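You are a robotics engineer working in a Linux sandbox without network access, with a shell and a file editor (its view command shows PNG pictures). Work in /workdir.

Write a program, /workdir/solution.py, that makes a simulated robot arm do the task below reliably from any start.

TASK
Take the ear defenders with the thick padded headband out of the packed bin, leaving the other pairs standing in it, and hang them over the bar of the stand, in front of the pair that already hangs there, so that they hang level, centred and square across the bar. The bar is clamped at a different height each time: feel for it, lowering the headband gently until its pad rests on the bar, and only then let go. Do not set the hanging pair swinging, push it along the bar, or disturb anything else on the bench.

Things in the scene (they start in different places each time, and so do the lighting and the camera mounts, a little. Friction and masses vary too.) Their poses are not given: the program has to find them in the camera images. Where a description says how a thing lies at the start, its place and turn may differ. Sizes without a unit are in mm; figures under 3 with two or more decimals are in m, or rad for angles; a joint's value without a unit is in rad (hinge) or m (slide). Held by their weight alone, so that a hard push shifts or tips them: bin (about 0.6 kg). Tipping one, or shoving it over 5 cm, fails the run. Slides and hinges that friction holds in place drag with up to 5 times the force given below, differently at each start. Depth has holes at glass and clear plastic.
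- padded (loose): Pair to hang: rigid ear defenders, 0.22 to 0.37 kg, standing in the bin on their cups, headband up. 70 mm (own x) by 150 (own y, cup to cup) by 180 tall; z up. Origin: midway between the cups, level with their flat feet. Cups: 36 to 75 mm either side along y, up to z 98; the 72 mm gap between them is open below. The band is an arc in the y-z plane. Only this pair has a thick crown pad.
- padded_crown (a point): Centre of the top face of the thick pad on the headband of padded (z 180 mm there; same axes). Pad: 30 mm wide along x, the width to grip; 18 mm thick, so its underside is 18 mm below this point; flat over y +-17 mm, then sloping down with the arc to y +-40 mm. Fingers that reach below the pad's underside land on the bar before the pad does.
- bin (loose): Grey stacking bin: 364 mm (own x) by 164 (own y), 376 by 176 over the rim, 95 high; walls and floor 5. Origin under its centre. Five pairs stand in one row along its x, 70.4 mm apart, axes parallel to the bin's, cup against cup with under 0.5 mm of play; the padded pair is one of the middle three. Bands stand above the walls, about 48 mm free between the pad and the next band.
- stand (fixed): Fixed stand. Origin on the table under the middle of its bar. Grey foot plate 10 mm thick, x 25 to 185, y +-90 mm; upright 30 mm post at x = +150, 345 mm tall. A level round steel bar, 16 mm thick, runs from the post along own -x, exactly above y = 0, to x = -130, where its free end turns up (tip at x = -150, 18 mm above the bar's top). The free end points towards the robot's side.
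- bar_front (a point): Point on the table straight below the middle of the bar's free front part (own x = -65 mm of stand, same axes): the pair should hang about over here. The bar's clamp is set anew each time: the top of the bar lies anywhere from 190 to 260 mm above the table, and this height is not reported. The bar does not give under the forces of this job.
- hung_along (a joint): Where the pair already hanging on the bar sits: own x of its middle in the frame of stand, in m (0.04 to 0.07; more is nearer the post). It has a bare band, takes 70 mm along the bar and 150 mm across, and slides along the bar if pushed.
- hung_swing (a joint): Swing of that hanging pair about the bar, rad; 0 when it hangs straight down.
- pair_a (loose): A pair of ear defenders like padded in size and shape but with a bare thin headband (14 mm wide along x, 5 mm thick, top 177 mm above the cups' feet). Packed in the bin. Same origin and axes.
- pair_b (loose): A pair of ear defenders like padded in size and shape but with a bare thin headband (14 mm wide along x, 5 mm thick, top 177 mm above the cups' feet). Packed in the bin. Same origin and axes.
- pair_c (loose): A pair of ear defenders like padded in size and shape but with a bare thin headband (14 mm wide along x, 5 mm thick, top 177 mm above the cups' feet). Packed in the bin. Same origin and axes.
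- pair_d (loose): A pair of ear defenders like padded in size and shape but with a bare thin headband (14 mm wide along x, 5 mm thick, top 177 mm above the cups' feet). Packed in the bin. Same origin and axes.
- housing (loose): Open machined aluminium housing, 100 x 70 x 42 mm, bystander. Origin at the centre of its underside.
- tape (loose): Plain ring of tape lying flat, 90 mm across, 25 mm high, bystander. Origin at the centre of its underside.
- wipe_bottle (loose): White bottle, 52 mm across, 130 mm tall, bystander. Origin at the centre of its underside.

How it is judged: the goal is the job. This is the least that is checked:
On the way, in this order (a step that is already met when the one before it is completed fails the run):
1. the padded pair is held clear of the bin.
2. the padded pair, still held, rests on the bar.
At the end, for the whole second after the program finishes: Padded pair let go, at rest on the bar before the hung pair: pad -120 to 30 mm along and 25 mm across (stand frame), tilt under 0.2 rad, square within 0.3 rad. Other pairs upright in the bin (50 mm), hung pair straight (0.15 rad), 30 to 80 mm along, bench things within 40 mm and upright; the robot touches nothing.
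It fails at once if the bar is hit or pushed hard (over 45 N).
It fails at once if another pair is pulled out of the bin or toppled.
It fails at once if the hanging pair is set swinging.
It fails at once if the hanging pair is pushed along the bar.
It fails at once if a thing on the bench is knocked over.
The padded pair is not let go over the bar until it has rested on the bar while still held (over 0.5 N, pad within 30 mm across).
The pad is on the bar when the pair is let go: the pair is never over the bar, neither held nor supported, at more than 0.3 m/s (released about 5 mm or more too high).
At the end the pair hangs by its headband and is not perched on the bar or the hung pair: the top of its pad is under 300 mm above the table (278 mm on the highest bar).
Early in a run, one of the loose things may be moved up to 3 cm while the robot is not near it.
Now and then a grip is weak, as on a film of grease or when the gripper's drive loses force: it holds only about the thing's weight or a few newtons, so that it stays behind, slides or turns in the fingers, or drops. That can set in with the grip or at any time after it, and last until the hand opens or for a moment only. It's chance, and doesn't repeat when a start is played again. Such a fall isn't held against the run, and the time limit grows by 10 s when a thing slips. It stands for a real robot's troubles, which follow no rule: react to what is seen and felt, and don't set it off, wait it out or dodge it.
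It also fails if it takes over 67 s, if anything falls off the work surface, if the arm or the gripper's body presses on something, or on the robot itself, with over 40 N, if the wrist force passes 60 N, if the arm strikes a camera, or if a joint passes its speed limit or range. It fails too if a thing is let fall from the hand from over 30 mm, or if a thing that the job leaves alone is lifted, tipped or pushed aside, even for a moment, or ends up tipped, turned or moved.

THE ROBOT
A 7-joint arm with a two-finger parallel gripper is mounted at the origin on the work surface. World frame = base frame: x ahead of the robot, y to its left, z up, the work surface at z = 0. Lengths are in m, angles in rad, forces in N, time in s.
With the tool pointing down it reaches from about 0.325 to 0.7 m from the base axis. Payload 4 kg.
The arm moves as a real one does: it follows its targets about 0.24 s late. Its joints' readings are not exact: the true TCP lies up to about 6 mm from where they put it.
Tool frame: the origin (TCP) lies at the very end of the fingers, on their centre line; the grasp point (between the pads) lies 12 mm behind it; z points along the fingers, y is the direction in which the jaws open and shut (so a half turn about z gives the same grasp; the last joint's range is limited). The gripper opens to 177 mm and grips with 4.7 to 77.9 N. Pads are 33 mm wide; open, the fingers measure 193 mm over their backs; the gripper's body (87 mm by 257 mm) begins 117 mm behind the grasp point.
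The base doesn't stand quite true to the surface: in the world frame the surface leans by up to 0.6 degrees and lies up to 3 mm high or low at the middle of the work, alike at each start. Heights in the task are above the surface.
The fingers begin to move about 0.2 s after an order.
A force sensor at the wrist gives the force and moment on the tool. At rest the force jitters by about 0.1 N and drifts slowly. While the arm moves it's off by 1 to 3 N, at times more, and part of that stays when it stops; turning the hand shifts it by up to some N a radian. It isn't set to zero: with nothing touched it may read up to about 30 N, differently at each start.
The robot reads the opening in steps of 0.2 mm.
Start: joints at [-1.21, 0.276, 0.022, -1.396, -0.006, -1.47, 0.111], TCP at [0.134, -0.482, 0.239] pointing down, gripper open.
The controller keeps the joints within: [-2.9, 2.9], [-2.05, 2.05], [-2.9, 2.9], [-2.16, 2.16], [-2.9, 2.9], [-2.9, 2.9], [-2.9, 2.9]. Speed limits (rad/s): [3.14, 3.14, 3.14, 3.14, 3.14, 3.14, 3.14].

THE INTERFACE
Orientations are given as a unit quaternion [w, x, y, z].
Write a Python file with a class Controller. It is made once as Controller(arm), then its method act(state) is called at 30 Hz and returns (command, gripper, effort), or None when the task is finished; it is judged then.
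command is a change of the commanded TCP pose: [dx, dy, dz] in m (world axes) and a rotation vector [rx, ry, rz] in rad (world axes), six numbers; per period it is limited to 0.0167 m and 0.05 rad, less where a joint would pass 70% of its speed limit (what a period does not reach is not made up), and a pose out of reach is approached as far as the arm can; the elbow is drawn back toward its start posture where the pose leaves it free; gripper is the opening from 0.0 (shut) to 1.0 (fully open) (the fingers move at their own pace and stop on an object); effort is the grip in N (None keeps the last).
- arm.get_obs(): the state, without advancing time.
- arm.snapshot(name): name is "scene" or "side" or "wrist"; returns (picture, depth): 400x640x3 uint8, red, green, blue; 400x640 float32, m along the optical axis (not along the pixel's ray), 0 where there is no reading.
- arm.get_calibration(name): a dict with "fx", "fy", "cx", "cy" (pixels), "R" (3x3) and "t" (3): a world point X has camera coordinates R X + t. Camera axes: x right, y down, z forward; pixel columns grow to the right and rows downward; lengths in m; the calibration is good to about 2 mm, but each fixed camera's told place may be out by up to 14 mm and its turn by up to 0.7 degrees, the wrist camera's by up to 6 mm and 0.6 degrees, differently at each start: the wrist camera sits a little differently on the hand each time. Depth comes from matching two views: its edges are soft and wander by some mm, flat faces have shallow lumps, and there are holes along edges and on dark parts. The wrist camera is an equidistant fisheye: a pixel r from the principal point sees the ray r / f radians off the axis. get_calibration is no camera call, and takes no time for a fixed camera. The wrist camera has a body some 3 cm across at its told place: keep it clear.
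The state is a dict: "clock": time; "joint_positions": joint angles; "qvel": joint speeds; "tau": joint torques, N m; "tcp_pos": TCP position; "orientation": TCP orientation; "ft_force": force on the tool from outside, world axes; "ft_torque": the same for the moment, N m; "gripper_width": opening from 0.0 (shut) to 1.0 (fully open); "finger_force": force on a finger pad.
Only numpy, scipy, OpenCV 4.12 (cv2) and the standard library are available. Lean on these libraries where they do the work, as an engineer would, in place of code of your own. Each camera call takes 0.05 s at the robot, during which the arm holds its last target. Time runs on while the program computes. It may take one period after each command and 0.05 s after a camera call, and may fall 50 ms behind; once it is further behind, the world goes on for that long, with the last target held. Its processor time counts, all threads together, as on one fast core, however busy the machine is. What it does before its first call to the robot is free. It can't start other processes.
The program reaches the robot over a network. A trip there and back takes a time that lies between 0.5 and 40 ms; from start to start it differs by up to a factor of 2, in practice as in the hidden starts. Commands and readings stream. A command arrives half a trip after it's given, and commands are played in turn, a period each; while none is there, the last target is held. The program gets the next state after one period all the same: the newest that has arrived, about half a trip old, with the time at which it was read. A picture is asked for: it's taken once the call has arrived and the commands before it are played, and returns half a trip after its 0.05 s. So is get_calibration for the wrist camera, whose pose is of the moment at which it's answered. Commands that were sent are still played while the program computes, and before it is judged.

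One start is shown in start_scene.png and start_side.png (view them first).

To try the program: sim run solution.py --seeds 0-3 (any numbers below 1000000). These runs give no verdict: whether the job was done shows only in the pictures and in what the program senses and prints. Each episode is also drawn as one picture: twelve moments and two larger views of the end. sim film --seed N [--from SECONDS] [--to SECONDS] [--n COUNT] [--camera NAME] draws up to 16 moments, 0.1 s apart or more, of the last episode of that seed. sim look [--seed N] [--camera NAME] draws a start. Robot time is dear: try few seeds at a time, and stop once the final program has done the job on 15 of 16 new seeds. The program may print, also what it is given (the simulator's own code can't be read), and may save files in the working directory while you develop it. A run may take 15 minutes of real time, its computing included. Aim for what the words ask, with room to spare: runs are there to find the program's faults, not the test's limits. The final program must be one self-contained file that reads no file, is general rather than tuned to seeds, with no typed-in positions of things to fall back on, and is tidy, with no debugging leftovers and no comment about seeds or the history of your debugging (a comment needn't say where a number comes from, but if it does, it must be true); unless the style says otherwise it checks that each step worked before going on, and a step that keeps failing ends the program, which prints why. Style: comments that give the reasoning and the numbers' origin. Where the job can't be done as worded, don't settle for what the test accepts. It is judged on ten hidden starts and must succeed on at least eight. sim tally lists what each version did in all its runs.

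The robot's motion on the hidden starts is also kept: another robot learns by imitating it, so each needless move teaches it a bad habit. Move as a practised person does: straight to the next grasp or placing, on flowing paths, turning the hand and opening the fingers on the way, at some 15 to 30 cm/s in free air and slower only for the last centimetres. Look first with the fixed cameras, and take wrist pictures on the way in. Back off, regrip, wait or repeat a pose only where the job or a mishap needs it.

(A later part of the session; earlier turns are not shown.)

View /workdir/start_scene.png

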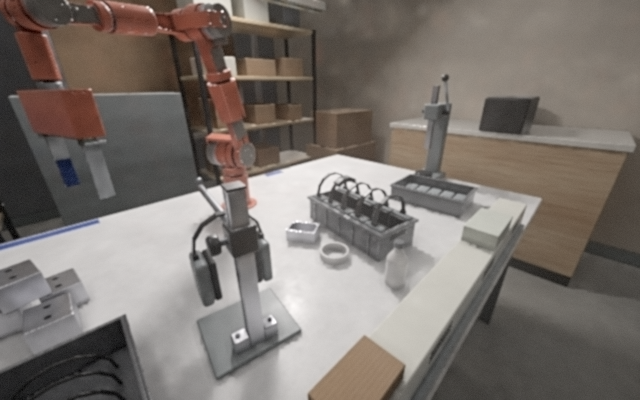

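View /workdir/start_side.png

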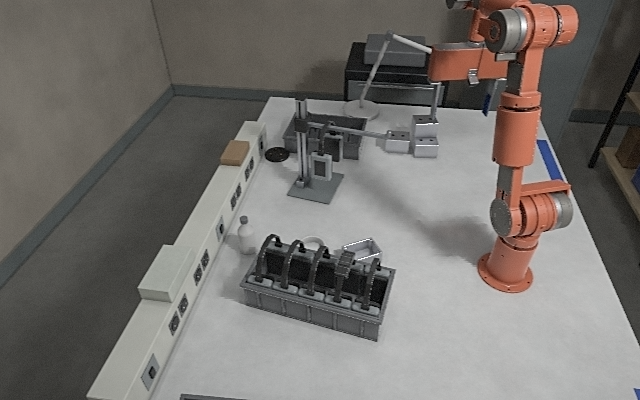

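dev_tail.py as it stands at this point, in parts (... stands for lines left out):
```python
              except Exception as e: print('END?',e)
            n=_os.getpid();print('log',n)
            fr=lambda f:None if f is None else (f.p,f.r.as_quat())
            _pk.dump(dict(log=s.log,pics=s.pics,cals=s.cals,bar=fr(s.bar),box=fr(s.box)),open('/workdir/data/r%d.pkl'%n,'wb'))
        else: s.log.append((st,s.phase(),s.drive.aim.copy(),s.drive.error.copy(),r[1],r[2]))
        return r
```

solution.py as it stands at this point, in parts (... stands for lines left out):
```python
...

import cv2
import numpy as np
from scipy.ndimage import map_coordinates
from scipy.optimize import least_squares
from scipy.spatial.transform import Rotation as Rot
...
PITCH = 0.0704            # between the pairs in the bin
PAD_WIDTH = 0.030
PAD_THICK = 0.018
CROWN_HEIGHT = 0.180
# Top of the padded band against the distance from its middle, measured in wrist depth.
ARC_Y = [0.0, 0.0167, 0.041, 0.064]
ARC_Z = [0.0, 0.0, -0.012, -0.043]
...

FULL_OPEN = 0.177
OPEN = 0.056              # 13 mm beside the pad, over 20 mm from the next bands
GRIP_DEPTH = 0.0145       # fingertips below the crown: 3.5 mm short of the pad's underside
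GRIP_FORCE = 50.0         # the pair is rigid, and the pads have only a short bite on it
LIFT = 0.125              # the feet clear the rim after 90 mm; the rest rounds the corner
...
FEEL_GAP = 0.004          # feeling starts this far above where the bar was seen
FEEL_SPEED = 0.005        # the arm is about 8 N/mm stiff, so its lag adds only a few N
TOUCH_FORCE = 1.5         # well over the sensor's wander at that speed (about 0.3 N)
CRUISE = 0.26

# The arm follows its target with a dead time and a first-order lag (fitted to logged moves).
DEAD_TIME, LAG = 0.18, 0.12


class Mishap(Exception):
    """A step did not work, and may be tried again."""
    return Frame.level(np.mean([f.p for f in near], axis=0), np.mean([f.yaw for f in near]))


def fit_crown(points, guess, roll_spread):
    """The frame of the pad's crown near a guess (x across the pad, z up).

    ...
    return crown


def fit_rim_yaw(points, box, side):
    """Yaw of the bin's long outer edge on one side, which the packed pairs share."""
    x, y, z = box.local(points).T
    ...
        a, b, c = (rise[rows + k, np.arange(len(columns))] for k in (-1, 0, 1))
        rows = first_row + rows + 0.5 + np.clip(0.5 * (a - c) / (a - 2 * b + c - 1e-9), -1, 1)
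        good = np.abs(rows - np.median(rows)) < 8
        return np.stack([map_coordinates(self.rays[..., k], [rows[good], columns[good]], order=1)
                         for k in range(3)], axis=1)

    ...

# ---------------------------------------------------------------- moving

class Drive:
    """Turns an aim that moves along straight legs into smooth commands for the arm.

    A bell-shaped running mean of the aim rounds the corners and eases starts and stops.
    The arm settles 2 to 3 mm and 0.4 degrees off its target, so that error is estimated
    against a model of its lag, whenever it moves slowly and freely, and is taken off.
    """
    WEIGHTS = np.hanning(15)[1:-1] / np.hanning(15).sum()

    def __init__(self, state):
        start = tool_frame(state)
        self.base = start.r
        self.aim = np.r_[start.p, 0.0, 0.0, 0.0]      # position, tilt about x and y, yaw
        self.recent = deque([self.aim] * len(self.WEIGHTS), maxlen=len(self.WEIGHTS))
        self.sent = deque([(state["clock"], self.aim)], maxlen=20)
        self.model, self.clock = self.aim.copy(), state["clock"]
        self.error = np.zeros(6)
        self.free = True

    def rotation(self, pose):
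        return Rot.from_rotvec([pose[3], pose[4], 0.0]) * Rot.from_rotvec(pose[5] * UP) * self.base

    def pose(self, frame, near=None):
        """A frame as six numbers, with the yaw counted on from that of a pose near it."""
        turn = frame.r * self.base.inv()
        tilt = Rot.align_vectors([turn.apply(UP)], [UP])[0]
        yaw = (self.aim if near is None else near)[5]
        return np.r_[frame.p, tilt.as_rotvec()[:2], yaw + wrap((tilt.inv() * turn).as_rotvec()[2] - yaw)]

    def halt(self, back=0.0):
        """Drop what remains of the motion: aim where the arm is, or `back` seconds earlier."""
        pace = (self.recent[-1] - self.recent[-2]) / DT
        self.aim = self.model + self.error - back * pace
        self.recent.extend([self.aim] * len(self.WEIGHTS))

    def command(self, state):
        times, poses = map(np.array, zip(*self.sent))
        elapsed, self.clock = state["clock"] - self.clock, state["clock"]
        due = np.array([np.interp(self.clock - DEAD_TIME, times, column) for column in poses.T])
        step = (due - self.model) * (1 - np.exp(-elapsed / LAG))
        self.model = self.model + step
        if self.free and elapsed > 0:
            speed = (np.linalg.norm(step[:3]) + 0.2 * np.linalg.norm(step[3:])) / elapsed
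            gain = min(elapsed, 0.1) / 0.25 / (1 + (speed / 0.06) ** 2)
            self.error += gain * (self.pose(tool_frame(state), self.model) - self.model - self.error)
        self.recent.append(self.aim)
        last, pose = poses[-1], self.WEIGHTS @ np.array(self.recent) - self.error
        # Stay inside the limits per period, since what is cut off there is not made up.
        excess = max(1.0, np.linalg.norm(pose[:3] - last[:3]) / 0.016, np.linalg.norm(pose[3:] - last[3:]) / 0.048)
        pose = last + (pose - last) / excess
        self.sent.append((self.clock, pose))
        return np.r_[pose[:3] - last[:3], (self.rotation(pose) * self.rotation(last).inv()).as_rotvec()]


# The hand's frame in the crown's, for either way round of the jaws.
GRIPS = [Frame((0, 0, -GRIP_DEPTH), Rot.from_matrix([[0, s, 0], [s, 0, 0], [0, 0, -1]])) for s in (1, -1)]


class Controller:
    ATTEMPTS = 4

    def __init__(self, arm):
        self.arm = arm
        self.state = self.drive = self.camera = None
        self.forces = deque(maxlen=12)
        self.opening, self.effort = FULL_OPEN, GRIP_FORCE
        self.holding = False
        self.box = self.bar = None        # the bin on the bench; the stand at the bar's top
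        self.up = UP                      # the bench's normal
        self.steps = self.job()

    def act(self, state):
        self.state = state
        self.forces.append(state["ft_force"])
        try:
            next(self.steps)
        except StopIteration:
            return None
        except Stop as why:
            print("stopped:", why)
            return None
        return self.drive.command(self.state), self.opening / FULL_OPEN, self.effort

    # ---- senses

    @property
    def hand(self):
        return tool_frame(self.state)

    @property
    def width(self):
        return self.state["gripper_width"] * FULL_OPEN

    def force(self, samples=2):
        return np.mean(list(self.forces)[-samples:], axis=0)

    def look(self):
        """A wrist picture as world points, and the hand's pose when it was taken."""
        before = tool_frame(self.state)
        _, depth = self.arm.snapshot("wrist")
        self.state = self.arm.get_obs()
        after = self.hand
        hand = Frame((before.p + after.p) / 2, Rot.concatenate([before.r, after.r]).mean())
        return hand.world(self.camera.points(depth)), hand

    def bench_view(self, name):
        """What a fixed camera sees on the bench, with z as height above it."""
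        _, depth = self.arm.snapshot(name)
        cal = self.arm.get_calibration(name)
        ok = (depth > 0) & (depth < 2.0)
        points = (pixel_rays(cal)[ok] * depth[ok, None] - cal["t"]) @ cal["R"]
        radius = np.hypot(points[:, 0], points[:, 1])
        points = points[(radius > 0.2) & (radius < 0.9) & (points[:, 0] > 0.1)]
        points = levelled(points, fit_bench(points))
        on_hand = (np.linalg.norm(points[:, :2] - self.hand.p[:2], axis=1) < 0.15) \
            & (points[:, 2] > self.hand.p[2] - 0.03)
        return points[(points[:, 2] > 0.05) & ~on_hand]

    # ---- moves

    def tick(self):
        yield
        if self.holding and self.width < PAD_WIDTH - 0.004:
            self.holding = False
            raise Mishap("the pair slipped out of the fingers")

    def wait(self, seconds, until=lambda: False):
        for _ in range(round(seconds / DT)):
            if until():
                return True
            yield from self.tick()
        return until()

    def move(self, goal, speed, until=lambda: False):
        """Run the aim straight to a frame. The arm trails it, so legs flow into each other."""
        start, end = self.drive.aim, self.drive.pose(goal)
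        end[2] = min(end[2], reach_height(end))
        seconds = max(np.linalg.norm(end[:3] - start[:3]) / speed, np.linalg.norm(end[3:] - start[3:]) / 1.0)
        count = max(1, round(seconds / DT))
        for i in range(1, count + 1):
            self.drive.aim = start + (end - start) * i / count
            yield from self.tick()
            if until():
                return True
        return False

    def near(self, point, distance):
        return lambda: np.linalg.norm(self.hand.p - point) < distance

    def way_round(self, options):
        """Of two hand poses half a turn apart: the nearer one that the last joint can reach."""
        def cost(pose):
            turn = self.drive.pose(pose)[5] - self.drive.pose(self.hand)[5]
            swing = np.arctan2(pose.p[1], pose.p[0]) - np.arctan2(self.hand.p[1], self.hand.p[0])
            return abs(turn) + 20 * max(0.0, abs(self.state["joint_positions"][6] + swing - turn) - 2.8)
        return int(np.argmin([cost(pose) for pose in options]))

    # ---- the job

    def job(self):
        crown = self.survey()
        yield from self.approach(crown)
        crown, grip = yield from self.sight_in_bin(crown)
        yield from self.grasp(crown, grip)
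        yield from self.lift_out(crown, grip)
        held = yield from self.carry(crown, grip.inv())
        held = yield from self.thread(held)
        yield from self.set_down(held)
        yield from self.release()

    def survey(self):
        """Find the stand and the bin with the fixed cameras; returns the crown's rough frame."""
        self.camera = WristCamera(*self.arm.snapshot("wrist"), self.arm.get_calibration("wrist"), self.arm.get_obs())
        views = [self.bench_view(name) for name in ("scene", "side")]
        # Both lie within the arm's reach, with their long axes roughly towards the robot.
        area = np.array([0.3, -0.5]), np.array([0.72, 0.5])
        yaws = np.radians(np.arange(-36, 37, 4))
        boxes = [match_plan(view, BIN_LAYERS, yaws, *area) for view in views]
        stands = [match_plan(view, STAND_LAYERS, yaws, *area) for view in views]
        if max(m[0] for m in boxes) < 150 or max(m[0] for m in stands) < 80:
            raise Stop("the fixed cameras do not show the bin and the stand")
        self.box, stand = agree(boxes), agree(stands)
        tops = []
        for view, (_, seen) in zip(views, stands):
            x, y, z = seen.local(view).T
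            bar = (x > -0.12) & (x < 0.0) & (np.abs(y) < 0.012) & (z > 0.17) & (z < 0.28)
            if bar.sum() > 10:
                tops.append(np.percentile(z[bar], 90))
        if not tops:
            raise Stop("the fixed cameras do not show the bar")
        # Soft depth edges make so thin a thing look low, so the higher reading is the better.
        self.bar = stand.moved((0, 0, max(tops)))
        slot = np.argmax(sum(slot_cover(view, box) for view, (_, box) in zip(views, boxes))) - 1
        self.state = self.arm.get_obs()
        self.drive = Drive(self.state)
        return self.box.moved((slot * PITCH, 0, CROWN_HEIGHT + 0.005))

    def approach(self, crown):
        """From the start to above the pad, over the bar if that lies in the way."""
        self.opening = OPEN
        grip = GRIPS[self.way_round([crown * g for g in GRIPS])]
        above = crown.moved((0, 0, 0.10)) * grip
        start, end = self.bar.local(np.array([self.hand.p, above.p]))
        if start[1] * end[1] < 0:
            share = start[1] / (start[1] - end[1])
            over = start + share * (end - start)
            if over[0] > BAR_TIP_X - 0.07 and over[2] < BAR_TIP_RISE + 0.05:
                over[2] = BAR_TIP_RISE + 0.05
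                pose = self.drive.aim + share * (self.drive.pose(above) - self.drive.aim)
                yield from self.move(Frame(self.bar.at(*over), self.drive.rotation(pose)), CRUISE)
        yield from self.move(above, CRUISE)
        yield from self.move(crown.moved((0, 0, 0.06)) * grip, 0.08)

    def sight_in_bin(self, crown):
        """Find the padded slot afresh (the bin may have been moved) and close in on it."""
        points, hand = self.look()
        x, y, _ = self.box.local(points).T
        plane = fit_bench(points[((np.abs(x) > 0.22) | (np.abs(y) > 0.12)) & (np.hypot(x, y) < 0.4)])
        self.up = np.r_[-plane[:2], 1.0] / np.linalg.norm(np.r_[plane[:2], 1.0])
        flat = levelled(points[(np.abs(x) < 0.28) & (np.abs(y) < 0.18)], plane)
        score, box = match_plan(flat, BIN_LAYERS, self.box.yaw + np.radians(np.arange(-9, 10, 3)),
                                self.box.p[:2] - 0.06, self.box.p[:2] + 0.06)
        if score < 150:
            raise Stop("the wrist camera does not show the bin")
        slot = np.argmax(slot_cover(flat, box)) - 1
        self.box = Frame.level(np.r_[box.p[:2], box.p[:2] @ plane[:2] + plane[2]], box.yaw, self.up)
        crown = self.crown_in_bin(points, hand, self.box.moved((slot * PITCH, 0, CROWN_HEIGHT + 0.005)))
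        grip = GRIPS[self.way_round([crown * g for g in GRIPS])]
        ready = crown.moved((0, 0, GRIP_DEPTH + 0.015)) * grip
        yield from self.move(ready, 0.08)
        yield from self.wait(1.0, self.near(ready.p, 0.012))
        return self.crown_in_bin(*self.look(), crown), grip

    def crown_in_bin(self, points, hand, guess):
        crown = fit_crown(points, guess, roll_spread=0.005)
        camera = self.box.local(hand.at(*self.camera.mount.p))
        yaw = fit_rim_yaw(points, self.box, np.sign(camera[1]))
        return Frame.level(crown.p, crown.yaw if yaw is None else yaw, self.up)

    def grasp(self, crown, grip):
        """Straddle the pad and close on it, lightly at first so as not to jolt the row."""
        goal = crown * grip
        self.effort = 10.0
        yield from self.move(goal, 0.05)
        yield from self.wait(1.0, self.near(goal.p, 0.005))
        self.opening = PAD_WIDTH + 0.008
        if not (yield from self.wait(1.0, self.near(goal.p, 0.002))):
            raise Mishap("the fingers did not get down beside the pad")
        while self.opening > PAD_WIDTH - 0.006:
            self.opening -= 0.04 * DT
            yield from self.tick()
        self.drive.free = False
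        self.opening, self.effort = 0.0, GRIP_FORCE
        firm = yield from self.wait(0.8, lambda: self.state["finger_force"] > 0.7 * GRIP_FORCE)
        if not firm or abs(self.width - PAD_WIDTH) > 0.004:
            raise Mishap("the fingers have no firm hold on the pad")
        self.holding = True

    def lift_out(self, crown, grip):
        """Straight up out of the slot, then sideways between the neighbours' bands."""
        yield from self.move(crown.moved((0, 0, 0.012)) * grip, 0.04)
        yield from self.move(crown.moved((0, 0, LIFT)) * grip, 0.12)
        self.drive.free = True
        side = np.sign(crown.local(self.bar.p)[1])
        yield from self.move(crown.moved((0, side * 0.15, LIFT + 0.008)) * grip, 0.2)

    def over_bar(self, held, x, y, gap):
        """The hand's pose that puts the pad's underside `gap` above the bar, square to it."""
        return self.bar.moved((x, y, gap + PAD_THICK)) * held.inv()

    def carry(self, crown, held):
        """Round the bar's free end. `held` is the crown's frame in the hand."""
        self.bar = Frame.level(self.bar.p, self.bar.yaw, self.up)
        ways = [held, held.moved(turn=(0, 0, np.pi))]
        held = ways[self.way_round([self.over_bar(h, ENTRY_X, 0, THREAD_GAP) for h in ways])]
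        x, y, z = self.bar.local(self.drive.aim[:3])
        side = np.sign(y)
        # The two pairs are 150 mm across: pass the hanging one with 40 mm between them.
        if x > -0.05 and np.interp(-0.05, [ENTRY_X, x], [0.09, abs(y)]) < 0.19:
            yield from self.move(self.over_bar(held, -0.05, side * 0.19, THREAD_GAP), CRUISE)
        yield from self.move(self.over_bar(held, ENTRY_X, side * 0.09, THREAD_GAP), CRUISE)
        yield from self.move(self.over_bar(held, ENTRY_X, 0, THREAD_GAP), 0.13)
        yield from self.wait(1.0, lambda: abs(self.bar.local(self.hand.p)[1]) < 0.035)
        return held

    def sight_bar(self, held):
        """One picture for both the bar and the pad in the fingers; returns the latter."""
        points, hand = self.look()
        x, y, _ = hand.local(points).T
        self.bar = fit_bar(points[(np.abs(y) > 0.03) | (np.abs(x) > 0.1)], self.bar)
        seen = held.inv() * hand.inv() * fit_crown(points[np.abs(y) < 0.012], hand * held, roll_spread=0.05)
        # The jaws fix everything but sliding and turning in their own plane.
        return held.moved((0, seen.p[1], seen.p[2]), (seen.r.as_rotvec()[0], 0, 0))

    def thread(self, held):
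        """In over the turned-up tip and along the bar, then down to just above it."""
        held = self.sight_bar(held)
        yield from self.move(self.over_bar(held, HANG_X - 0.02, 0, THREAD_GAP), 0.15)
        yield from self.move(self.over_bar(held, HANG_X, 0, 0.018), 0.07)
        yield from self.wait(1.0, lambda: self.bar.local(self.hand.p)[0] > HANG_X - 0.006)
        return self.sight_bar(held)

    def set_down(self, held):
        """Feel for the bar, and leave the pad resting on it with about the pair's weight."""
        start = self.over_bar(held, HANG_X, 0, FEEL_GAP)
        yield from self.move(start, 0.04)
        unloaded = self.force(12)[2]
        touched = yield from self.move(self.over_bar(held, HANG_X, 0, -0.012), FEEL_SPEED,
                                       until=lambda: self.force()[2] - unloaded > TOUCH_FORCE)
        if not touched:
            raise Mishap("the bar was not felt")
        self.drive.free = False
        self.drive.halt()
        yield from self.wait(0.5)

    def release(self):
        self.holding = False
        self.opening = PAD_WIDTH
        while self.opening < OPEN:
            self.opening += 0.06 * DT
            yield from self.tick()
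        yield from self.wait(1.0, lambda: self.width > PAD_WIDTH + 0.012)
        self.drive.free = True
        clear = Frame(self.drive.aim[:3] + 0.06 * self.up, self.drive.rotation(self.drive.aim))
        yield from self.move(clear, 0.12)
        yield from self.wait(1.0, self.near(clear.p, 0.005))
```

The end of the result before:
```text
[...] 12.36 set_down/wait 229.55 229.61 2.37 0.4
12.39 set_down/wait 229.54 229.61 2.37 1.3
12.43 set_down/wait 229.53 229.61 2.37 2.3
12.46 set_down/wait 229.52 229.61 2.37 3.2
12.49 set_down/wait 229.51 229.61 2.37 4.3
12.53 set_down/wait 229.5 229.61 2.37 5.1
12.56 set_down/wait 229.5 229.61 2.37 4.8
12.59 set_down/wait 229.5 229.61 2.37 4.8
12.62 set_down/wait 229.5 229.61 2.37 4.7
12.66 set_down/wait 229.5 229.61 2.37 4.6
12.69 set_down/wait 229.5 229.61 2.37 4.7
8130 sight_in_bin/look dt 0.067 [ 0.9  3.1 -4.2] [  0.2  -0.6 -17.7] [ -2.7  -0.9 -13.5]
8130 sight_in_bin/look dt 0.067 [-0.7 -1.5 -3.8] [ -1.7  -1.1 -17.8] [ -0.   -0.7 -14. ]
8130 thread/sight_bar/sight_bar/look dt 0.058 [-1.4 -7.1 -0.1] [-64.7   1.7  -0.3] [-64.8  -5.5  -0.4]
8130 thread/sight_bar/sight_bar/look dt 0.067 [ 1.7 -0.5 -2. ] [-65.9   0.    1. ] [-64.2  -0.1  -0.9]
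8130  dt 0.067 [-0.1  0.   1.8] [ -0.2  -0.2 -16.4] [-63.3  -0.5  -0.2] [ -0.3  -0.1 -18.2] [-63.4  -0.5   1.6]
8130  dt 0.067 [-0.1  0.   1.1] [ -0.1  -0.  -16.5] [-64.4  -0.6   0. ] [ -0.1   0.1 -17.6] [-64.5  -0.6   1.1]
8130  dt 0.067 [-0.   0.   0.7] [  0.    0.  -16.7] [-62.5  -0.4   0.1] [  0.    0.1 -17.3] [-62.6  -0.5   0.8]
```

```bash
cd /workdir; python3 - <<'E'
s=open('solution.py').read()
def rep(a,b):
    global s
    assert s.count(a)==1,a
    s=s.replace(a,b)
rep("from scipy.ndimage import map_coordinates","from scipy import ndimage")
rep("[map_coordinates(","[ndimage.map_coordinates(")
rep("GRIP_DEPTH = 0.0145       # fingertips below the crown: 3.5 mm short","GRIP_DEPTH = 0.0135       # fingertips below the crown: 4.5 mm short")
rep("CROWN_HEIGHT = 0.180\n","CROWN_IN_BIN = 0.185      # the pair's height on the bin's 5 mm floor\n")
rep("CRUISE = 0.26\n","BUMP_FORCE = 15.0         # well over the pair's weight plus the sensor's error in motion\nCRUISE = 0.26\n")
rep("DEAD_TIME, LAG = 0.18, 0.12\n","DEAD_TIME, LAG = 0.18, 0.12\nPICTURE_AGE = 0.046       # a picture is this much older than the state read after it (measured)\n")
a=s.index("def fit_crown");b=s.index("def fit_rim_yaw")
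s=s[:a]+'''def above_arc(x, y, z, q=(0, 0, 0, 0)):
    """Height of points over the padded band, shifted and tilted by q = (y, z, roll, pitch)."""
    y, z = y - q[0], z - q[1]
    return z - q[2] * y + q[3] * x - np.interp(np.abs(y + q[2] * z), ARC_Y, ARC_Z)


def fit_crown(points, guess, tilt_spread):
    """The frame of the pad's crown near a guess (x across the pad, z up).

    The arc's profile gives y, z and the tilt; the middle line of the points that lie on
    it gives x and the yaw. tilt_spread is how far the guess's roll and pitch may be out.
    """
    near = points[np.all(np.abs(guess.local(points)) < [0.04, 0.08, 0.06], axis=1)]
    crown = guess
    for tolerance in (0.012, 0.004, 0.002):
        x, y, z = crown.local(near).T
        core = (np.abs(x) < 0.010) & (np.abs(y) < 0.05) & (np.abs(above_arc(x, y, z)) < tolerance)
        if core.sum() < 150:
            raise Mishap("the pad is not where it was expected")
        sample = x[core][::2], y[core][::2], z[core][::2]
        tilt = (guess.r.inv() * crown.r).as_rotvec()[:2]
        # Neighbouring pixels share their errors, so the prior is weighted up against them.
        q = least_squares(lambda q: np.r_[above_arc(*sample, q) / 0.001, 3 * (tilt + q[2:]) / tilt_spread],
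                          np.zeros(4), loss="soft_l1", x_scale=[0.001, 0.001, 0.01, 0.01], max_nfev=8).x
        on = (np.abs(x) < 0.028) & (np.abs(y - q[0]) < 0.038) & (np.abs(above_arc(x, y, z, q)) < 0.002)
        if on.sum() < 150:
            raise Mishap("the pad's arc does not fit")
        slope, middle = np.polyfit(y[on] - q[0], x[on], 1)
        crown = crown.moved((middle, q[0], q[1] - q[3] * middle), (q[2], q[3], -slope))
    if np.ptp(np.percentile(x[on] - slope * y[on], [5, 95])) < 0.016:
        raise Mishap("the band in view is not the padded one")
    return crown


def find_crown(points, centre):
    """The crown of a pair that is roughly upright within 0.2 m of a point, or None.

    Opening the height map with a 21 mm disc wipes out bare bands and the bar. The pad is
    the one of the remaining peaks that the arc covers best.
    """
    cell, n = 0.003, 134
    corner = centre[:2] - cell * n / 2
    points = points[np.all(np.abs(points[:, :2] - centre[:2]) < 0.2, axis=1)
                    & (points[:, 2] > 0.11) & (points[:, 2] < 0.31)]
    heights = np.zeros((n, n), np.float32)
    np.maximum.at(heights, tuple(((points[:, :2] - corner) / cell).astype(int).T), points[:, 2])
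    heights = cv2.morphologyEx(heights, cv2.MORPH_CLOSE, np.ones((2, 2), np.uint8))
    heights = cv2.morphologyEx(heights, cv2.MORPH_OPEN, cv2.getStructuringElement(cv2.MORPH_ELLIPSE, (7, 7)))
    peaks, count = ndimage.label((heights > 0.15) & (heights == ndimage.maximum_filter(heights, 17)))
    best, best_cover = None, 0.75
    for label in range(1, count + 1):
        xy = corner + (np.argwhere(peaks == label).mean(axis=0) + 0.5) * cell
        top = np.r_[xy, heights[peaks == label][0]]
        patch = points[(np.linalg.norm(points[:, :2] - xy, axis=1) < 0.04) & (np.abs(points[:, 2] - top[2]) < 0.014)]
        if len(patch) < 150:
            continue
        across = np.linalg.eigh(np.cov(patch[:, :2].T))[1][:, 0]
        # The arc is nearly round, so a leaning pair needs a guess on the right facet.
        for roll in (0.0, 0.35, -0.35):
            guess = Frame.level(top, np.arctan2(across[1], across[0])).moved((0, 0, -0.06), (roll, 0, 0))
            try:
                crown = fit_crown(points, guess.moved((0, 0, 0.06)), tilt_spread=0.3)
            except Mishap:
                continue
            x, y, z = crown.local(points).T
            on = np.abs(above_arc(x, y, z)) < 0.0015
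            cover = np.mean(np.histogram2d(x[on], y[on], (6, 19), [[-0.012, 0.012], [-0.038, 0.038]])[0] > 0)
            if cover > best_cover:
                best, best_cover = crown, cover + 0.02
    return best


'''+s[b:]
s=s[:s.index("class Drive:")]+'''class Drive:
    """Runs an aim along a queue of straight legs and turns it into smooth commands.

    A bell-shaped running mean of the aim rounds the corners and eases starts and stops.
    The arm settles 2 to 3 mm and 0.4 degrees off its target, so that error is estimated
    against a model of its lag, whenever it moves slowly and freely, and is taken off.
    Poses are six numbers: position, tilt about x and y, and yaw since the start.
    """
    WEIGHTS = np.hanning(15)[1:-1] / np.hanning(15).sum()
    TURN_RATE = 1.0

    def __init__(self, state):
        start = tool_frame(state)
        self.base = start.r
        self.aim = np.r_[start.p, 0.0, 0.0, 0.0]
        self.legs = deque()
        self.recent = deque([self.aim] * len(self.WEIGHTS), maxlen=len(self.WEIGHTS))
        self.sent = deque([(state["clock"], self.aim)], maxlen=20)
        self.model, self.clock = self.aim.copy(), state["clock"]
        self.error = np.zeros(6)
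        self.free = True          # nothing outside holds the hand back
        self.periods = 1          # how many periods of the path the next command covers

    def frame(self, pose):
        tilt, yaw = Rot.from_rotvec([pose[3], pose[4], 0.0]), Rot.from_rotvec(pose[5] * UP)
        return Frame(pose[:3], tilt * yaw * self.base)

    def pose(self, frame, near):
        """A frame as six numbers, with the yaw counted on from that of a pose near it."""
        turn = frame.r * self.base.inv()
        tilt = Rot.align_vectors([turn.apply(UP)], [UP])[0]
        yaw = near[5] + wrap((tilt.inv() * turn).as_rotvec()[2] - near[5])
        return np.r_[frame.p, tilt.as_rotvec()[:2], yaw]

    def go(self, frame, speed):
        end = self.pose(frame, self.legs[-1][0] if self.legs else self.aim)
        end[2] = min(end[2], reach_height(end))
        self.legs.append((end, speed))

    def halt(self, rise=0.0):
        """Drop what remains of the motion and aim where the arm is now, or just above."""
        self.legs.clear()
        self.aim = self.model + self.error + [0, 0, rise, 0, 0, 0]
        self.recent.extend([self.aim] * len(self.WEIGHTS))

    def advance(self):
        left = DT
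        while self.legs and left > 0:
            end, speed = self.legs[0]
            way = end - self.aim
            needed = max(np.linalg.norm(way[:3]) / speed, np.linalg.norm(way[3:]) / self.TURN_RATE)
            if needed > left:
                self.aim = self.aim + way * left / needed
            else:
                self.aim = self.legs.popleft()[0]
            left -= needed
        self.recent.append(self.aim)

    def command(self, state):
        times, poses = map(np.array, zip(*self.sent))
        elapsed, self.clock = state["clock"] - self.clock, state["clock"]
        due = np.array([np.interp(self.clock - DEAD_TIME, times, column) for column in poses.T])
        step = (due - self.model) * (1 - np.exp(-elapsed / LAG))
        self.model = self.model + step
        if self.free and elapsed > 0:
            speed = (np.linalg.norm(step[:3]) + 0.2 * np.linalg.norm(step[3:])) / elapsed
            gain = min(elapsed, DT) / 0.25 / (1 + (speed / 0.06) ** 2)
            self.error += gain * (self.pose(tool_frame(state), self.model) - self.model - self.error)
        for _ in range(self.periods):
            self.advance()
        self.periods = 1
        last, pose = poses[-1], self.WEIGHTS @ np.array(self.recent) - self.error
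        # Stay inside the limits per period, since what is cut off there is not made up.
        excess = max(1.0, np.linalg.norm(pose[:3] - last[:3]) / 0.012, np.linalg.norm(pose[3:] - last[3:]) / 0.045)
        pose = last + (pose - last) / excess
        self.sent.append((self.clock, pose))
        return np.r_[pose[:3] - last[:3], (self.frame(pose).r * self.frame(last).r.inv()).as_rotvec()]


# ---------------------------------------------------------------- the job

# The hand's frame in the crown's, for either way round of the jaws.
GRIPS = [Frame((0, 0, -GRIP_DEPTH), Rot.from_matrix([[0, s, 0], [s, 0, 0], [0, 0, -1]])) for s in (1, -1)]


class Controller:
    """Each step is a generator that yields once a period; the drive moves on meanwhile."""
    ATTEMPTS = 4

    def __init__(self, arm):
        self.arm = arm
        self.state = self.drive = self.camera = self.zero = None
        self.forces = deque(maxlen=10)
        self.opening = OPEN
        self.holding = False
        self.box = self.bar = None        # the bin on the bench; the stand at the bar's top
        self.up = UP                      # the bench's normal
        self.steps = self.job()

    def act(self, state):
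        self.state = state
        self.forces.append(state["ft_force"])
        try:
            next(self.steps)
        except StopIteration:
            return None
        except (Stop, Mishap) as why:
            print("stopped:", why)
            return None
        return self.drive.command(self.state), self.opening / FULL_OPEN, GRIP_FORCE

    def job(self):
        crown = self.survey()
        for attempt in range(self.ATTEMPTS):
            try:
                crown = yield from (self.look_again() if attempt else self.approach(crown))
                crown, grip = yield from self.grasp(crown)
                held = grip.inv()
                if not self.on_bar(crown):
                    yield from self.lift(crown, grip)
                    held = yield from self.carry(held)
                yield from self.hang(held)
                yield from self.release()
                print("the pair hangs on the bar")
                return
            except Mishap as why:
                print(f"attempt {attempt + 1}: {why}")
                self.drive.halt()
                if self.holding:
                    yield from self.wait(0.5, guarded=False)
                    raise Stop("the pair is still in the hand and cannot be put down safely")
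        raise Stop("out of attempts")

    # ---- senses

    @property
    def hand(self):
        return tool_frame(self.state)

    @property
    def width(self):
        return self.state["gripper_width"] * FULL_OPEN

    def force(self, samples=2):
        return np.mean(list(self.forces)[-samples:], axis=0)

    def look(self):
        """A wrist picture as world points, and the hand's pose when it was taken."""
        # The call holds up the commands for two periods: make one up before it, one after.
        self.drive.periods = 2
        yield
        before, started = self.hand, self.state["clock"]
        _, depth = self.arm.snapshot("wrist")
        self.state = self.arm.get_obs()
        self.drive.periods = 2
        share = 1 - PICTURE_AGE / max(self.state["clock"] - started, PICTURE_AGE)
        step = before.inv() * self.hand
        hand = before.moved(share * step.p, share * step.r.as_rotvec())
        return hand.world(self.camera.points(depth)), hand

    def bench_view(self, name):
        """What a fixed camera sees on the bench, with z as height above it."""
        _, depth = self.arm.snapshot(name)
        cal = self.arm.get_calibration(name)
        ok = (depth > 0) & (depth < 2.0)
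        points = (pixel_rays(cal)[ok] * depth[ok, None] - cal["t"]) @ cal["R"]
        radius = np.hypot(points[:, 0], points[:, 1])
        points = points[(radius > 0.2) & (radius < 0.9) & (points[:, 0] > 0.1)]
        points = levelled(points, fit_bench(points))
        on_hand = ((np.linalg.norm(points[:, :2] - self.hand.p[:2], axis=1) < 0.15)
                   & (points[:, 2] > self.hand.p[2] - 0.03))
        return points[(points[:, 2] > 0.05) & ~on_hand]

    def in_slot(self, crown):
        offset = self.box.local(crown.p) - [0, 0, CROWN_IN_BIN]
        return np.all(np.abs(offset) < [0.11, 0.02, 0.008]) and crown.up @ self.up > np.cos(0.1)

    def on_bar(self, crown):
        x, y, z = self.bar.local(crown.p)
        return BAR_TIP_X - 0.01 < x < 0.05 and abs(y) < 0.05 and z > 0.0

    # ---- moves

    def wait(self, seconds, until=lambda: False, guarded=True):
        """Let the drive run until something is so (True) or the time is up (False)."""
        for _ in range(round(seconds / DT)):
            if until():
                return True
            yield
            if self.holding and self.width < PAD_WIDTH - 0.004:
                self.holding = False
                raise Mishap("the pair slipped out of the fingers")
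            if guarded and np.linalg.norm(self.force() - self.zero) > BUMP_FORCE:
                raise Mishap("the hand met something unexpected")
        return until()

    def follow(self, until=lambda: False):
        """Run the aim to the end of its legs. The arm trails it, so further legs flow on."""
        yield from self.wait(20.0, lambda: until() or not self.drive.legs)
        return until()

    def near(self, point, distance):
        return lambda: np.linalg.norm(self.hand.p - point) < distance

    def way_round(self, options):
        """Of two hand poses half a turn apart: the nearer one that the last joint can reach."""
        now = self.drive.pose(self.hand, self.drive.aim)

        def cost(goal):
            turn = self.drive.pose(goal, now)[5] - now[5]
            swing = np.arctan2(goal.p[1], goal.p[0]) - np.arctan2(now[1], now[0])
            return abs(turn) + 20 * max(0.0, abs(self.state["joint_positions"][6] + swing - turn) - 2.8)
        return int(np.argmin([cost(goal) for goal in options]))

    def grip_for(self, crown):
        return GRIPS[self.way_round([crown * grip for grip in GRIPS])]

    def over_bar(self, held, x, y, gap):
        """The hand's pose that puts the pad's underside `gap` above the bar, square to it."""
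        return self.bar.moved((x, y, gap + PAD_THICK)) * held.inv()

    # ---- steps

    def survey(self):
        """Find the stand and the bin with the fixed cameras; returns the crown's rough frame."""
        self.camera = WristCamera(*self.arm.snapshot("wrist"), self.arm.get_calibration("wrist"), self.arm.get_obs())
        views = [self.bench_view(name) for name in ("scene", "side")]
        # Both lie within the arm's reach, with their long axes roughly towards the robot.
        area = np.array([0.3, -0.5]), np.array([0.72, 0.5])
        yaws = np.radians(np.arange(-36, 37, 4))
        boxes = [match_plan(view, BIN_LAYERS, yaws, *area) for view in views]
        stands = [match_plan(view, STAND_LAYERS, yaws, *area) for view in views]
        if max(m[0] for m in boxes) < 150 or max(m[0] for m in stands) < 80:
            raise Stop("the fixed cameras do not show the bin and the stand")
        self.box, stand = agree(boxes), agree(stands)
        tops = []
        for view, (_, seen) in zip(views, stands):
            x, y, z = seen.local(view).T
            bar = (x > -0.12) & (x < 0.0) & (np.abs(y) < 0.012) & (z > 0.17) & (z < 0.28)
            if bar.sum() > 10 and np.linalg.norm(seen.p - stand.p) < 0.05:
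                tops.append(np.percentile(z[bar], 90))
        if not tops:
            raise Stop("the fixed cameras do not show the bar")
        # Soft depth edges make so thin a thing look low, so the higher reading is the better.
        self.bar = stand.moved((0, 0, max(tops)))
        slot = np.argmax(sum(slot_cover(view, box) for view, (_, box) in zip(views, boxes))) - 1
        self.state = self.arm.get_obs()
        self.zero = self.state["ft_force"]
        self.drive = Drive(self.state)
        return self.box.moved((slot * PITCH, 0, CROWN_IN_BIN))

    def approach(self, crown):
        """From the start to above the bin, where the wrist camera finds the pad afresh."""
        grip = self.grip_for(crown)
        above = crown.moved((0, 0, 0.11)) * grip
        start, end = self.bar.local(np.array([self.hand.p, above.p]))
        if start[1] * end[1] < 0:
            # The way crosses the line of the bar: pass well over it, if not well before it.
            share = start[1] / (start[1] - end[1])
            x, _, z = start + share * (end - start)
            if x > BAR_TIP_X - 0.07 and z < BAR_TIP_RISE + 0.05:
                pose = self.drive.aim + share * (self.drive.pose(above, self.drive.aim) - self.drive.aim)
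                pose[:3] = self.bar.at(x, 0, BAR_TIP_RISE + 0.05)
                self.drive.go(self.drive.frame(pose), CRUISE)
        self.drive.go(above, CRUISE)
        self.drive.go(crown.moved((0, 0, 0.045)) * grip, 0.08)
        yield from self.wait(8.0, lambda: np.linalg.norm((self.hand.p - above.p)[:2]) < 0.025)
        points, hand = yield from self.look()

        # The work is spread over several periods so that the arm keeps moving.
        x, y, _ = self.box.local(points).T
        plane = fit_bench(points[((np.abs(x) > 0.24) | (np.abs(y) > 0.14)) & (np.hypot(x, y) < 0.4)])
        self.up = np.r_[-plane[:2], 1.0] / np.linalg.norm(np.r_[plane[:2], 1.0])
        self.bar = Frame.level(self.bar.p, self.bar.yaw, self.up)
        points = points[(np.abs(x) < 0.28) & (np.abs(y) < 0.18)]
        yield
        # The whole row is matched, since the bin may have been moved by half a slot.
        flat = levelled(points, plane)
        score, box = match_plan(flat, BIN_LAYERS, self.box.yaw + np.radians(np.arange(-9, 10, 3)),
                                self.box.p[:2] - 0.06, self.box.p[:2] + 0.06)
        if score < 150:
            raise Stop("the wrist camera does not show the bin")
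        slot = np.argmax(slot_cover(flat, box)) - 1
        self.box = Frame.level(np.r_[box.p[:2], box.p[:2] @ plane[:2] + plane[2]], box.yaw, self.up)
        yield
        return self.sight_crown(points, hand, self.box.moved((slot * PITCH, 0, CROWN_IN_BIN)))

    def sight_crown(self, points, hand, guess):
        if not self.in_slot(guess):
            return fit_crown(points, guess, tilt_spread=0.05)
        # A pair in its slot stands level and in line with the bin, which shows far better.
        crown = fit_crown(points, Frame.level(guess.p, guess.yaw, self.up), tilt_spread=0.005)
        camera = self.box.local(hand.at(*self.camera.mount.p))
        yaw = fit_rim_yaw(points, self.box, np.sign(camera[1]))
        return Frame.level(crown.p, crown.yaw if yaw is None else yaw, self.up)

    def grasp(self, crown):
        """Straddle the pad, with a last look on the way down, and close on it."""
        def head_for(crown):
            grip = self.grip_for(crown)
            self.drive.legs.clear()
            if crown.local(self.drive.aim[:3])[2] > 0.015:
                self.drive.go(crown.moved((0, 0, GRIP_DEPTH + 0.015)) * grip, speed)
            self.drive.go(crown * grip, 0.045)
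            return grip

        distance = np.linalg.norm(self.drive.aim[:3] - crown.p)
        speed = np.clip(1.2 * distance, 0.07, 0.15)
        head_for(crown)
        yield from self.wait(4.0, self.near(crown.p, 0.028))
        crown = self.sight_crown(*(yield from self.look()), crown)
        grip = head_for(crown)
        goal = (crown * grip).p
        yield from self.wait(2.0, self.near(goal, 0.010))
        self.opening = PAD_WIDTH + 0.008
        if not (yield from self.wait(1.5, self.near(goal, 0.0025))):
            raise Mishap("the fingers did not get down beside the pad")
        # The last millimetres are closed slowly so as not to jolt the packed row.
        while self.opening > PAD_WIDTH - 0.006:
            self.opening -= 0.04 * DT
            yield
        self.drive.free = False
        self.opening = 0.0
        firm = yield from self.wait(0.8, lambda: self.state["finger_force"] > 0.7 * GRIP_FORCE)
        if not firm or abs(self.width - PAD_WIDTH) > 0.004:
            raise Mishap("the fingers have no firm hold on the pad")
        self.holding = True
        return crown, grip

    def lift(self, crown, grip):
        """Straight up, and out of the row sideways, between the neighbours' bands."""
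        def raised(spot, height):
            return Frame.level(spot + height * self.up, crown.yaw, self.up) * grip

        x, y, z = self.box.local(crown.p)
        at_bin = abs(x) < 0.26 and abs(y) < 0.17
        along, across, _ = self.bar.local(crown.p)
        under_bar = along > ENTRY_X + 0.02 and abs(across) < 0.1
        # Away from the bin, 60 mm clears the housing and the tape.
        height = max(CROWN_IN_BIN + LIFT - z, 0.03) if at_bin else 0.005 if under_bar else 0.06
        self.drive.go(Frame(crown.p + min(height, 0.012) * self.up, crown.r) * grip, 0.04)
        self.drive.go(raised(crown.p, height), 0.12)
        if (yield from self.follow(lambda: self.in_slot(crown) and self.lift_goes_badly())):
            yield from self.put_back(crown, grip)
            raise Mishap("the grip went weak or the pair snagged on the way out of its slot")
        self.drive.free = True
        if at_bin:
            side = np.sign(self.box.local(self.bar.p)[1])
            self.drive.go(raised(self.box.at(x, side * max(0.15, side * y), z), height + 0.008), 0.2)
        elif under_bar:
            self.drive.go(raised(crown.p + self.bar.at(ENTRY_X) - self.bar.at(along), height), 0.08)

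    def lift_goes_badly(self):
        # The pair weighs under 4 N; 10 N would be enough to take a neighbour along.
        return self.state["finger_force"] < 0.4 * GRIP_FORCE or self.force(3)[2] - self.zero[2] < -10.0

    def put_back(self, crown, grip):
        """Lower the pair into its slot again. It may have slid, so feel for the floor."""
        self.drive.halt()
        if self.drive.aim[2] > crown.p[2]:
            self.drive.go(crown.moved((0, 0, GRIP_DEPTH)) * grip, 0.08)
        self.drive.go(crown * grip, 0.02)
        yield from self.wait(3.0, lambda: self.force()[2] - self.zero[2] > 4.0 or (
            not self.drive.legs and self.near((crown * grip).p, 0.003)()))
        self.holding = False

    def carry(self, held):
        """To just before the bar's free end. `held` is the crown's frame in the hand."""
        ways = [held, held.moved(turn=(0, 0, np.pi))]
        held = ways[self.way_round([self.over_bar(way, ENTRY_X, 0, THREAD_GAP) for way in ways])]
        x, y, _ = self.bar.local((self.drive.legs[-1][0] if self.drive.legs else self.drive.aim)[:3])
        side = np.sign(y)
        # The two pairs are 150 mm across: pass the hanging one with 40 mm between them.
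        if x > -0.05 and np.interp(-0.05, [ENTRY_X, x], [0.09, abs(y)]) < 0.19:
            self.drive.go(self.over_bar(held, -0.05, side * 0.19, THREAD_GAP), CRUISE)
        if abs(y) > 0.09:
            self.drive.go(self.over_bar(held, ENTRY_X, side * 0.09, THREAD_GAP), CRUISE)
        self.drive.go(self.over_bar(held, ENTRY_X, 0, THREAD_GAP), 0.13)
        yield from self.follow()
        # The hand's body hides the bar from the camera until it is nearly in line.
        yield from self.wait(1.0, lambda: abs(self.bar.local(self.hand.p)[1]) < 0.04)
        held = yield from self.sight_bar(held)
        self.drive.go(self.over_bar(held, HANG_X - 0.025, 0, THREAD_GAP), 0.15)
        return held

    def sight_bar(self, held):
        """One picture for both the bar and the pad in the fingers; returns the latter."""
        for tries_left in (2, 1, 0):
            points, hand = yield from self.look()
            x, y, _ = hand.local(points).T
            try:
                self.bar = fit_bar(points[(np.abs(y) > 0.03) | (np.abs(x) > 0.1)], self.bar)
                crown = fit_crown(points[np.abs(y) < 0.012], hand * held, tilt_spread=0.05)
                break
            except Mishap:
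                yield from self.wait(0.2)
                if not tries_left:
                    raise
        # The jaws fix everything but sliding and turning in their own plane.
        slid = held.inv() * hand.inv() * crown
        return held.moved((0, slid.p[1], slid.p[2]), (slid.r.as_rotvec()[0], 0, 0))

    def hang(self, held):
        """Centre the pad over the bar, feel for the bar, and leave the pad resting on it."""
        if not self.drive.legs:
            # Gripped again on the bar: lift it off before shifting it.
            ways = [held, held.moved(turn=(0, 0, np.pi))]
            held = ways[self.way_round([self.over_bar(way, HANG_X, 0, 0) for way in ways])]
            self.drive.go(Frame(self.hand.p + 0.02 * self.up, self.hand.r), 0.05)
            yield from self.follow()
            self.drive.free = True
        for _ in range(2):
            self.drive.go(self.over_bar(held, HANG_X, 0, 0.022), 0.08)
            self.drive.go(self.over_bar(held, HANG_X, 0, 0.010), 0.025)
            yield from self.wait(3.0, self.near(self.over_bar(held, HANG_X, 0, 0.020).p, 0.005))
            held = yield from self.sight_bar(held)
            self.drive.legs.clear()
            self.drive.go(self.over_bar(held, HANG_X, 0, FEEL_GAP), 0.025)
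            yield from self.follow()
            hanging = self.force(10)[2]
            self.drive.go(self.over_bar(held, HANG_X, 0, -0.012), FEEL_SPEED)
            if (yield from self.follow(lambda: self.force()[2] - hanging > TOUCH_FORCE)):
                # The commands still under way press on; aiming a little higher eases that.
                self.drive.free = False
                self.drive.halt(rise=0.0006)
                yield from self.wait(0.45)
                if self.force(4)[2] - hanging > 1.0:
                    return
                self.drive.free = True
        raise Mishap("the bar was not felt under the pad")

    def release(self):
        """Open, rise clear, and see that the pair hangs as it should."""
        self.holding = False
        self.opening = PAD_WIDTH
        while self.opening < OPEN:
            self.opening = min(OPEN, self.opening + 0.06 * DT)
            yield
        if not (yield from self.wait(1.0, lambda: self.width > PAD_WIDTH + 0.010)):
            raise Stop("the fingers do not open")
        self.drive.free = True
        clear = Frame(self.hand.p + 0.055 * self.up, self.hand.r)
        self.drive.go(clear, 0.12)
        yield from self.wait(2.0, self.near(clear.p, 0.006))
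        points, _ = yield from self.look()
        pair = self.bar.inv() * fit_crown(points, self.bar.moved((HANG_X, 0, PAD_THICK)), tilt_spread=0.1)
        roll, _, yaw = pair.r.as_rotvec()
        if abs(pair.p[1]) > 0.008 or abs(roll) > 0.1 or abs(yaw) > 0.15:
            raise Mishap("the pair hangs askew")

    def look_again(self):
        """After a mishap: open the hand and find the pair, at rest, wherever it now is."""
        self.opening = OPEN
        where = self.drive.frame(self.drive.aim)
        yield from self.wait(0.6, lambda: self.width > OPEN - 0.004, guarded=False)
        self.drive.free = True
        floor = self.bar.p[2] + 0.07 if self.on_bar(where) else CROWN_IN_BIN + 0.04
        view = Frame(np.r_[where.p[:2], max(where.p[2], floor)], where.r)
        # If the pair is not seen from there, step back so that the hand hides less of the bench.
        for spot in (view, Frame(view.at(x=-0.08) + 0.05 * UP, view.r)):
            self.drive.go(spot, 0.15)
            yield from self.wait(1.5, self.near(spot.p, 0.008), guarded=False)
            last, misses = None, 0
            for _ in range(25):
                points, hand = yield from self.look()
                crown = find_crown(points[hand.local(points)[:, 2] > 0.01], where.p)
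                if crown is None:
                    misses += 1
                    if misses == 3:
                        break
                elif self.in_slot(crown) or (last is not None and np.linalg.norm(crown.p - last.p) < 0.0015
                                             and crown.up @ last.up > np.cos(0.04)):
                    return self.graspable(crown, points, hand)
                last = crown
                yield from self.wait(0.15)
        raise Stop("the pair is nowhere to be seen upright; it has probably fallen over")

    def graspable(self, crown, points, hand):
        """Check that the hand can take a pair found after a mishap."""
        if crown.up @ self.up < np.cos(0.6):
            raise Stop("the pair leans too far to be gripped by its pad")
        x, y, _ = self.bar.local(crown.p)
        if not self.on_bar(crown) and x > BAR_TIP_X - 0.045 and abs(y) < 0.03:
            raise Stop("the pair stands under the bar, where the fingers cannot get at it")
        return self.sight_crown(points, hand, crown)
'''
open('solution.py','w').write(s)
t=open('dev_tail.py').read()
a=t.index("    def crown_in_bin");b=t.index("    def act")
t=t[:a]+'''    def sight_crown(s,*a):
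        c=super().sight_crown(*a); print('%.2f crown'%s.state['clock'],(c.p*1e3).round(1),'yaw %.1f'%(c.yaw*1e3),'hand',(c.local(a[1].p)*1e3).round(),'guess',(c.local(a[2].p)*1e3).round(),c.up[:2].round(2)); return c
    def sight_bar(s,h,*a):
        b=s.bar;h=yield from super().sight_bar(h,*a); print('%.2f bar'%s.state['clock'],'d',(b.local(s.bar.at(HANG_X))*1e3+[65,0,0]).round(1),'dyaw %.0f'%((s.bar.yaw-b.yaw)*1e3),'held',(h.p*1e3).round(1),'roll %.3f'%h.up[0],'hand',(s.bar.local(s.hand.p)*1e3).round(),'h %.3f'%s.bar.p[2]); return h
    def job(s):
        yield from super().job()
        o=[]
        for _ in range(8):
            p,h=yield from s.look(); d=s.bar.inv()*fit_crown(p,s.bar.moved((HANG_X,0,PAD_THICK)),.1); o.append(np.r_[d.p,d.r.as_rotvec()]*1e3)
        print('END',np.mean(o,0).round(1),'rolls',np.array(o)[:,3].round())
    def act(s,st):
        try: r=super().act(st)
        except Exception: print(_tb.format_exc()); r=None
        if r is None:
            n=_os.getpid();ff=[(l[0]['clock'],l[1],l[0]['finger_force']) for l in s.log if l[1][:4] in('lift','carr','hang') and l[0]['finger_force']<30]
            print('log',n,'q6 %.2f q7 %.2f'%tuple(np.abs([l[0]['joint_positions'][5:] for l in s.log]).max(0)),'weak',ff[:1],len(ff))
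            fr=lambda f:None if f is None else (f.p,f.r.as_quat())
            _pk.dump(dict(log=s.log,pics=s.pics,cals=s.cals,bar=fr(s.bar),box=fr(s.box)),open('/workdir/data/r%d.pkl'%n,'wb'))
        else: s.log.append((st,s.phase(),s.drive.aim.copy(),s.drive.error.copy(),r[1],r[2]))
        return r
'''
open('dev_tail.py','w').write(t)
E
cat > an10.py <<'E'
import pickle,sys,time,numpy as np
from solution import *
np.set_printoptions(precision=3,suppress=True,linewidth=220)
for n in (8125,8127,8130,8134):
    d=pickle.load(open('data/r%d.pkl'%n,'rb'));P=d['pics']
    cam=WristCamera(*P[0][1],d['cals']['wrist'],P[0][3])
    for p in P[3:]:
        if 'thread' in p[4]: continue
        h=tool_frame(p[3]);T=cam.points(p[1][1]);t=time.time();c=find_crown(h.world(T[T[:,2]>.01]),h.p)
        print(n,p[4],None if c is None else (h.local(c.p),c.up,round(c.yaw,2)),round(time.time()-t,2))
E
python3 an10.py
```

```text
8125 sight_in_bin/look (array([-0.003, -0.007,  0.076]), array([ 0.005, -0.008,  1.   ]), np.float64(2.94)) 0.2
8125 sight_in_bin/look (array([ 0.002, -0.001,  0.022]), array([0.004, 0.004, 1.   ]), np.float64(2.93)) 0.3
8125  (array([-0.001, -0.   ,  0.04 ]), array([ 0.004, -0.015,  1.   ]), np.float64(-3.06)) 0.31
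8125  (array([-0.   , -0.   ,  0.042]), array([ 0.01 , -0.017,  1.   ]), np.float64(-3.05)) 0.23
8125  (array([-0.001, -0.001,  0.043]), array([ 0.003, -0.009,  1.   ]), np.float64(-3.07)) 0.3
8127 sight_in_bin/look (array([-0.005, -0.009,  0.08 ]), array([ 0.014, -0.001,  1.   ]), np.float64(-2.98)) 0.16
8127 sight_in_bin/look (array([ 0.   , -0.   ,  0.024]), array([ 0.007, -0.014,  1.   ]), np.float64(-2.96)) 0.44
8127  (array([0.  , 0.  , 0.04]), array([ 0.025, -0.004,  1.   ]), np.float64(3.11)) 0.42
8127  (array([-0.001,  0.   ,  0.042]), array([0.011, 0.002, 1.   ]), np.float64(3.11)) 0.29
8127  (array([0.   , 0.   , 0.043]), array([ 0.015, -0.005,  1.   ]), np.float64(3.11)) 0.24
8130 sight_in_bin/look (array([ 0.005, -0.001,  0.078]), array([0.018, 0.008, 1.   ]), np.float64(2.97)) 0.26
8130 sight_in_bin/look (array([ 0.005, -0.   ,  0.021]), array([0.022, 0.001, 1.   ]), np.float64(2.98)) 0.39
8130  (array([-0.001,  0.   ,  0.039]), array([ 0.015, -0.017,  1.   ]), np.float64(2.97)) 0.44
8130  (array([-0.001,  0.001,  0.041]), array([ 0.002, -0.008,  1.   ]), np.float64(2.97)) 0.23
8130  (array([-0.   ,  0.   ,  0.042]), array([ 0.023, -0.021,  1.   ]), np.float64(2.96)) 0.23
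8134 sight_in_bin/look (array([ 0.004, -0.008,  0.082]), array([0.001, 0.002, 1.   ]), np.float64(-3.1)) 0.25
8134 sight_in_bin/look (array([ 0.003, -0.   ,  0.023]), array([ 0.01 , -0.002,  1.   ]), np.float64(-3.1)) 0.24
8134  None 0.32
```

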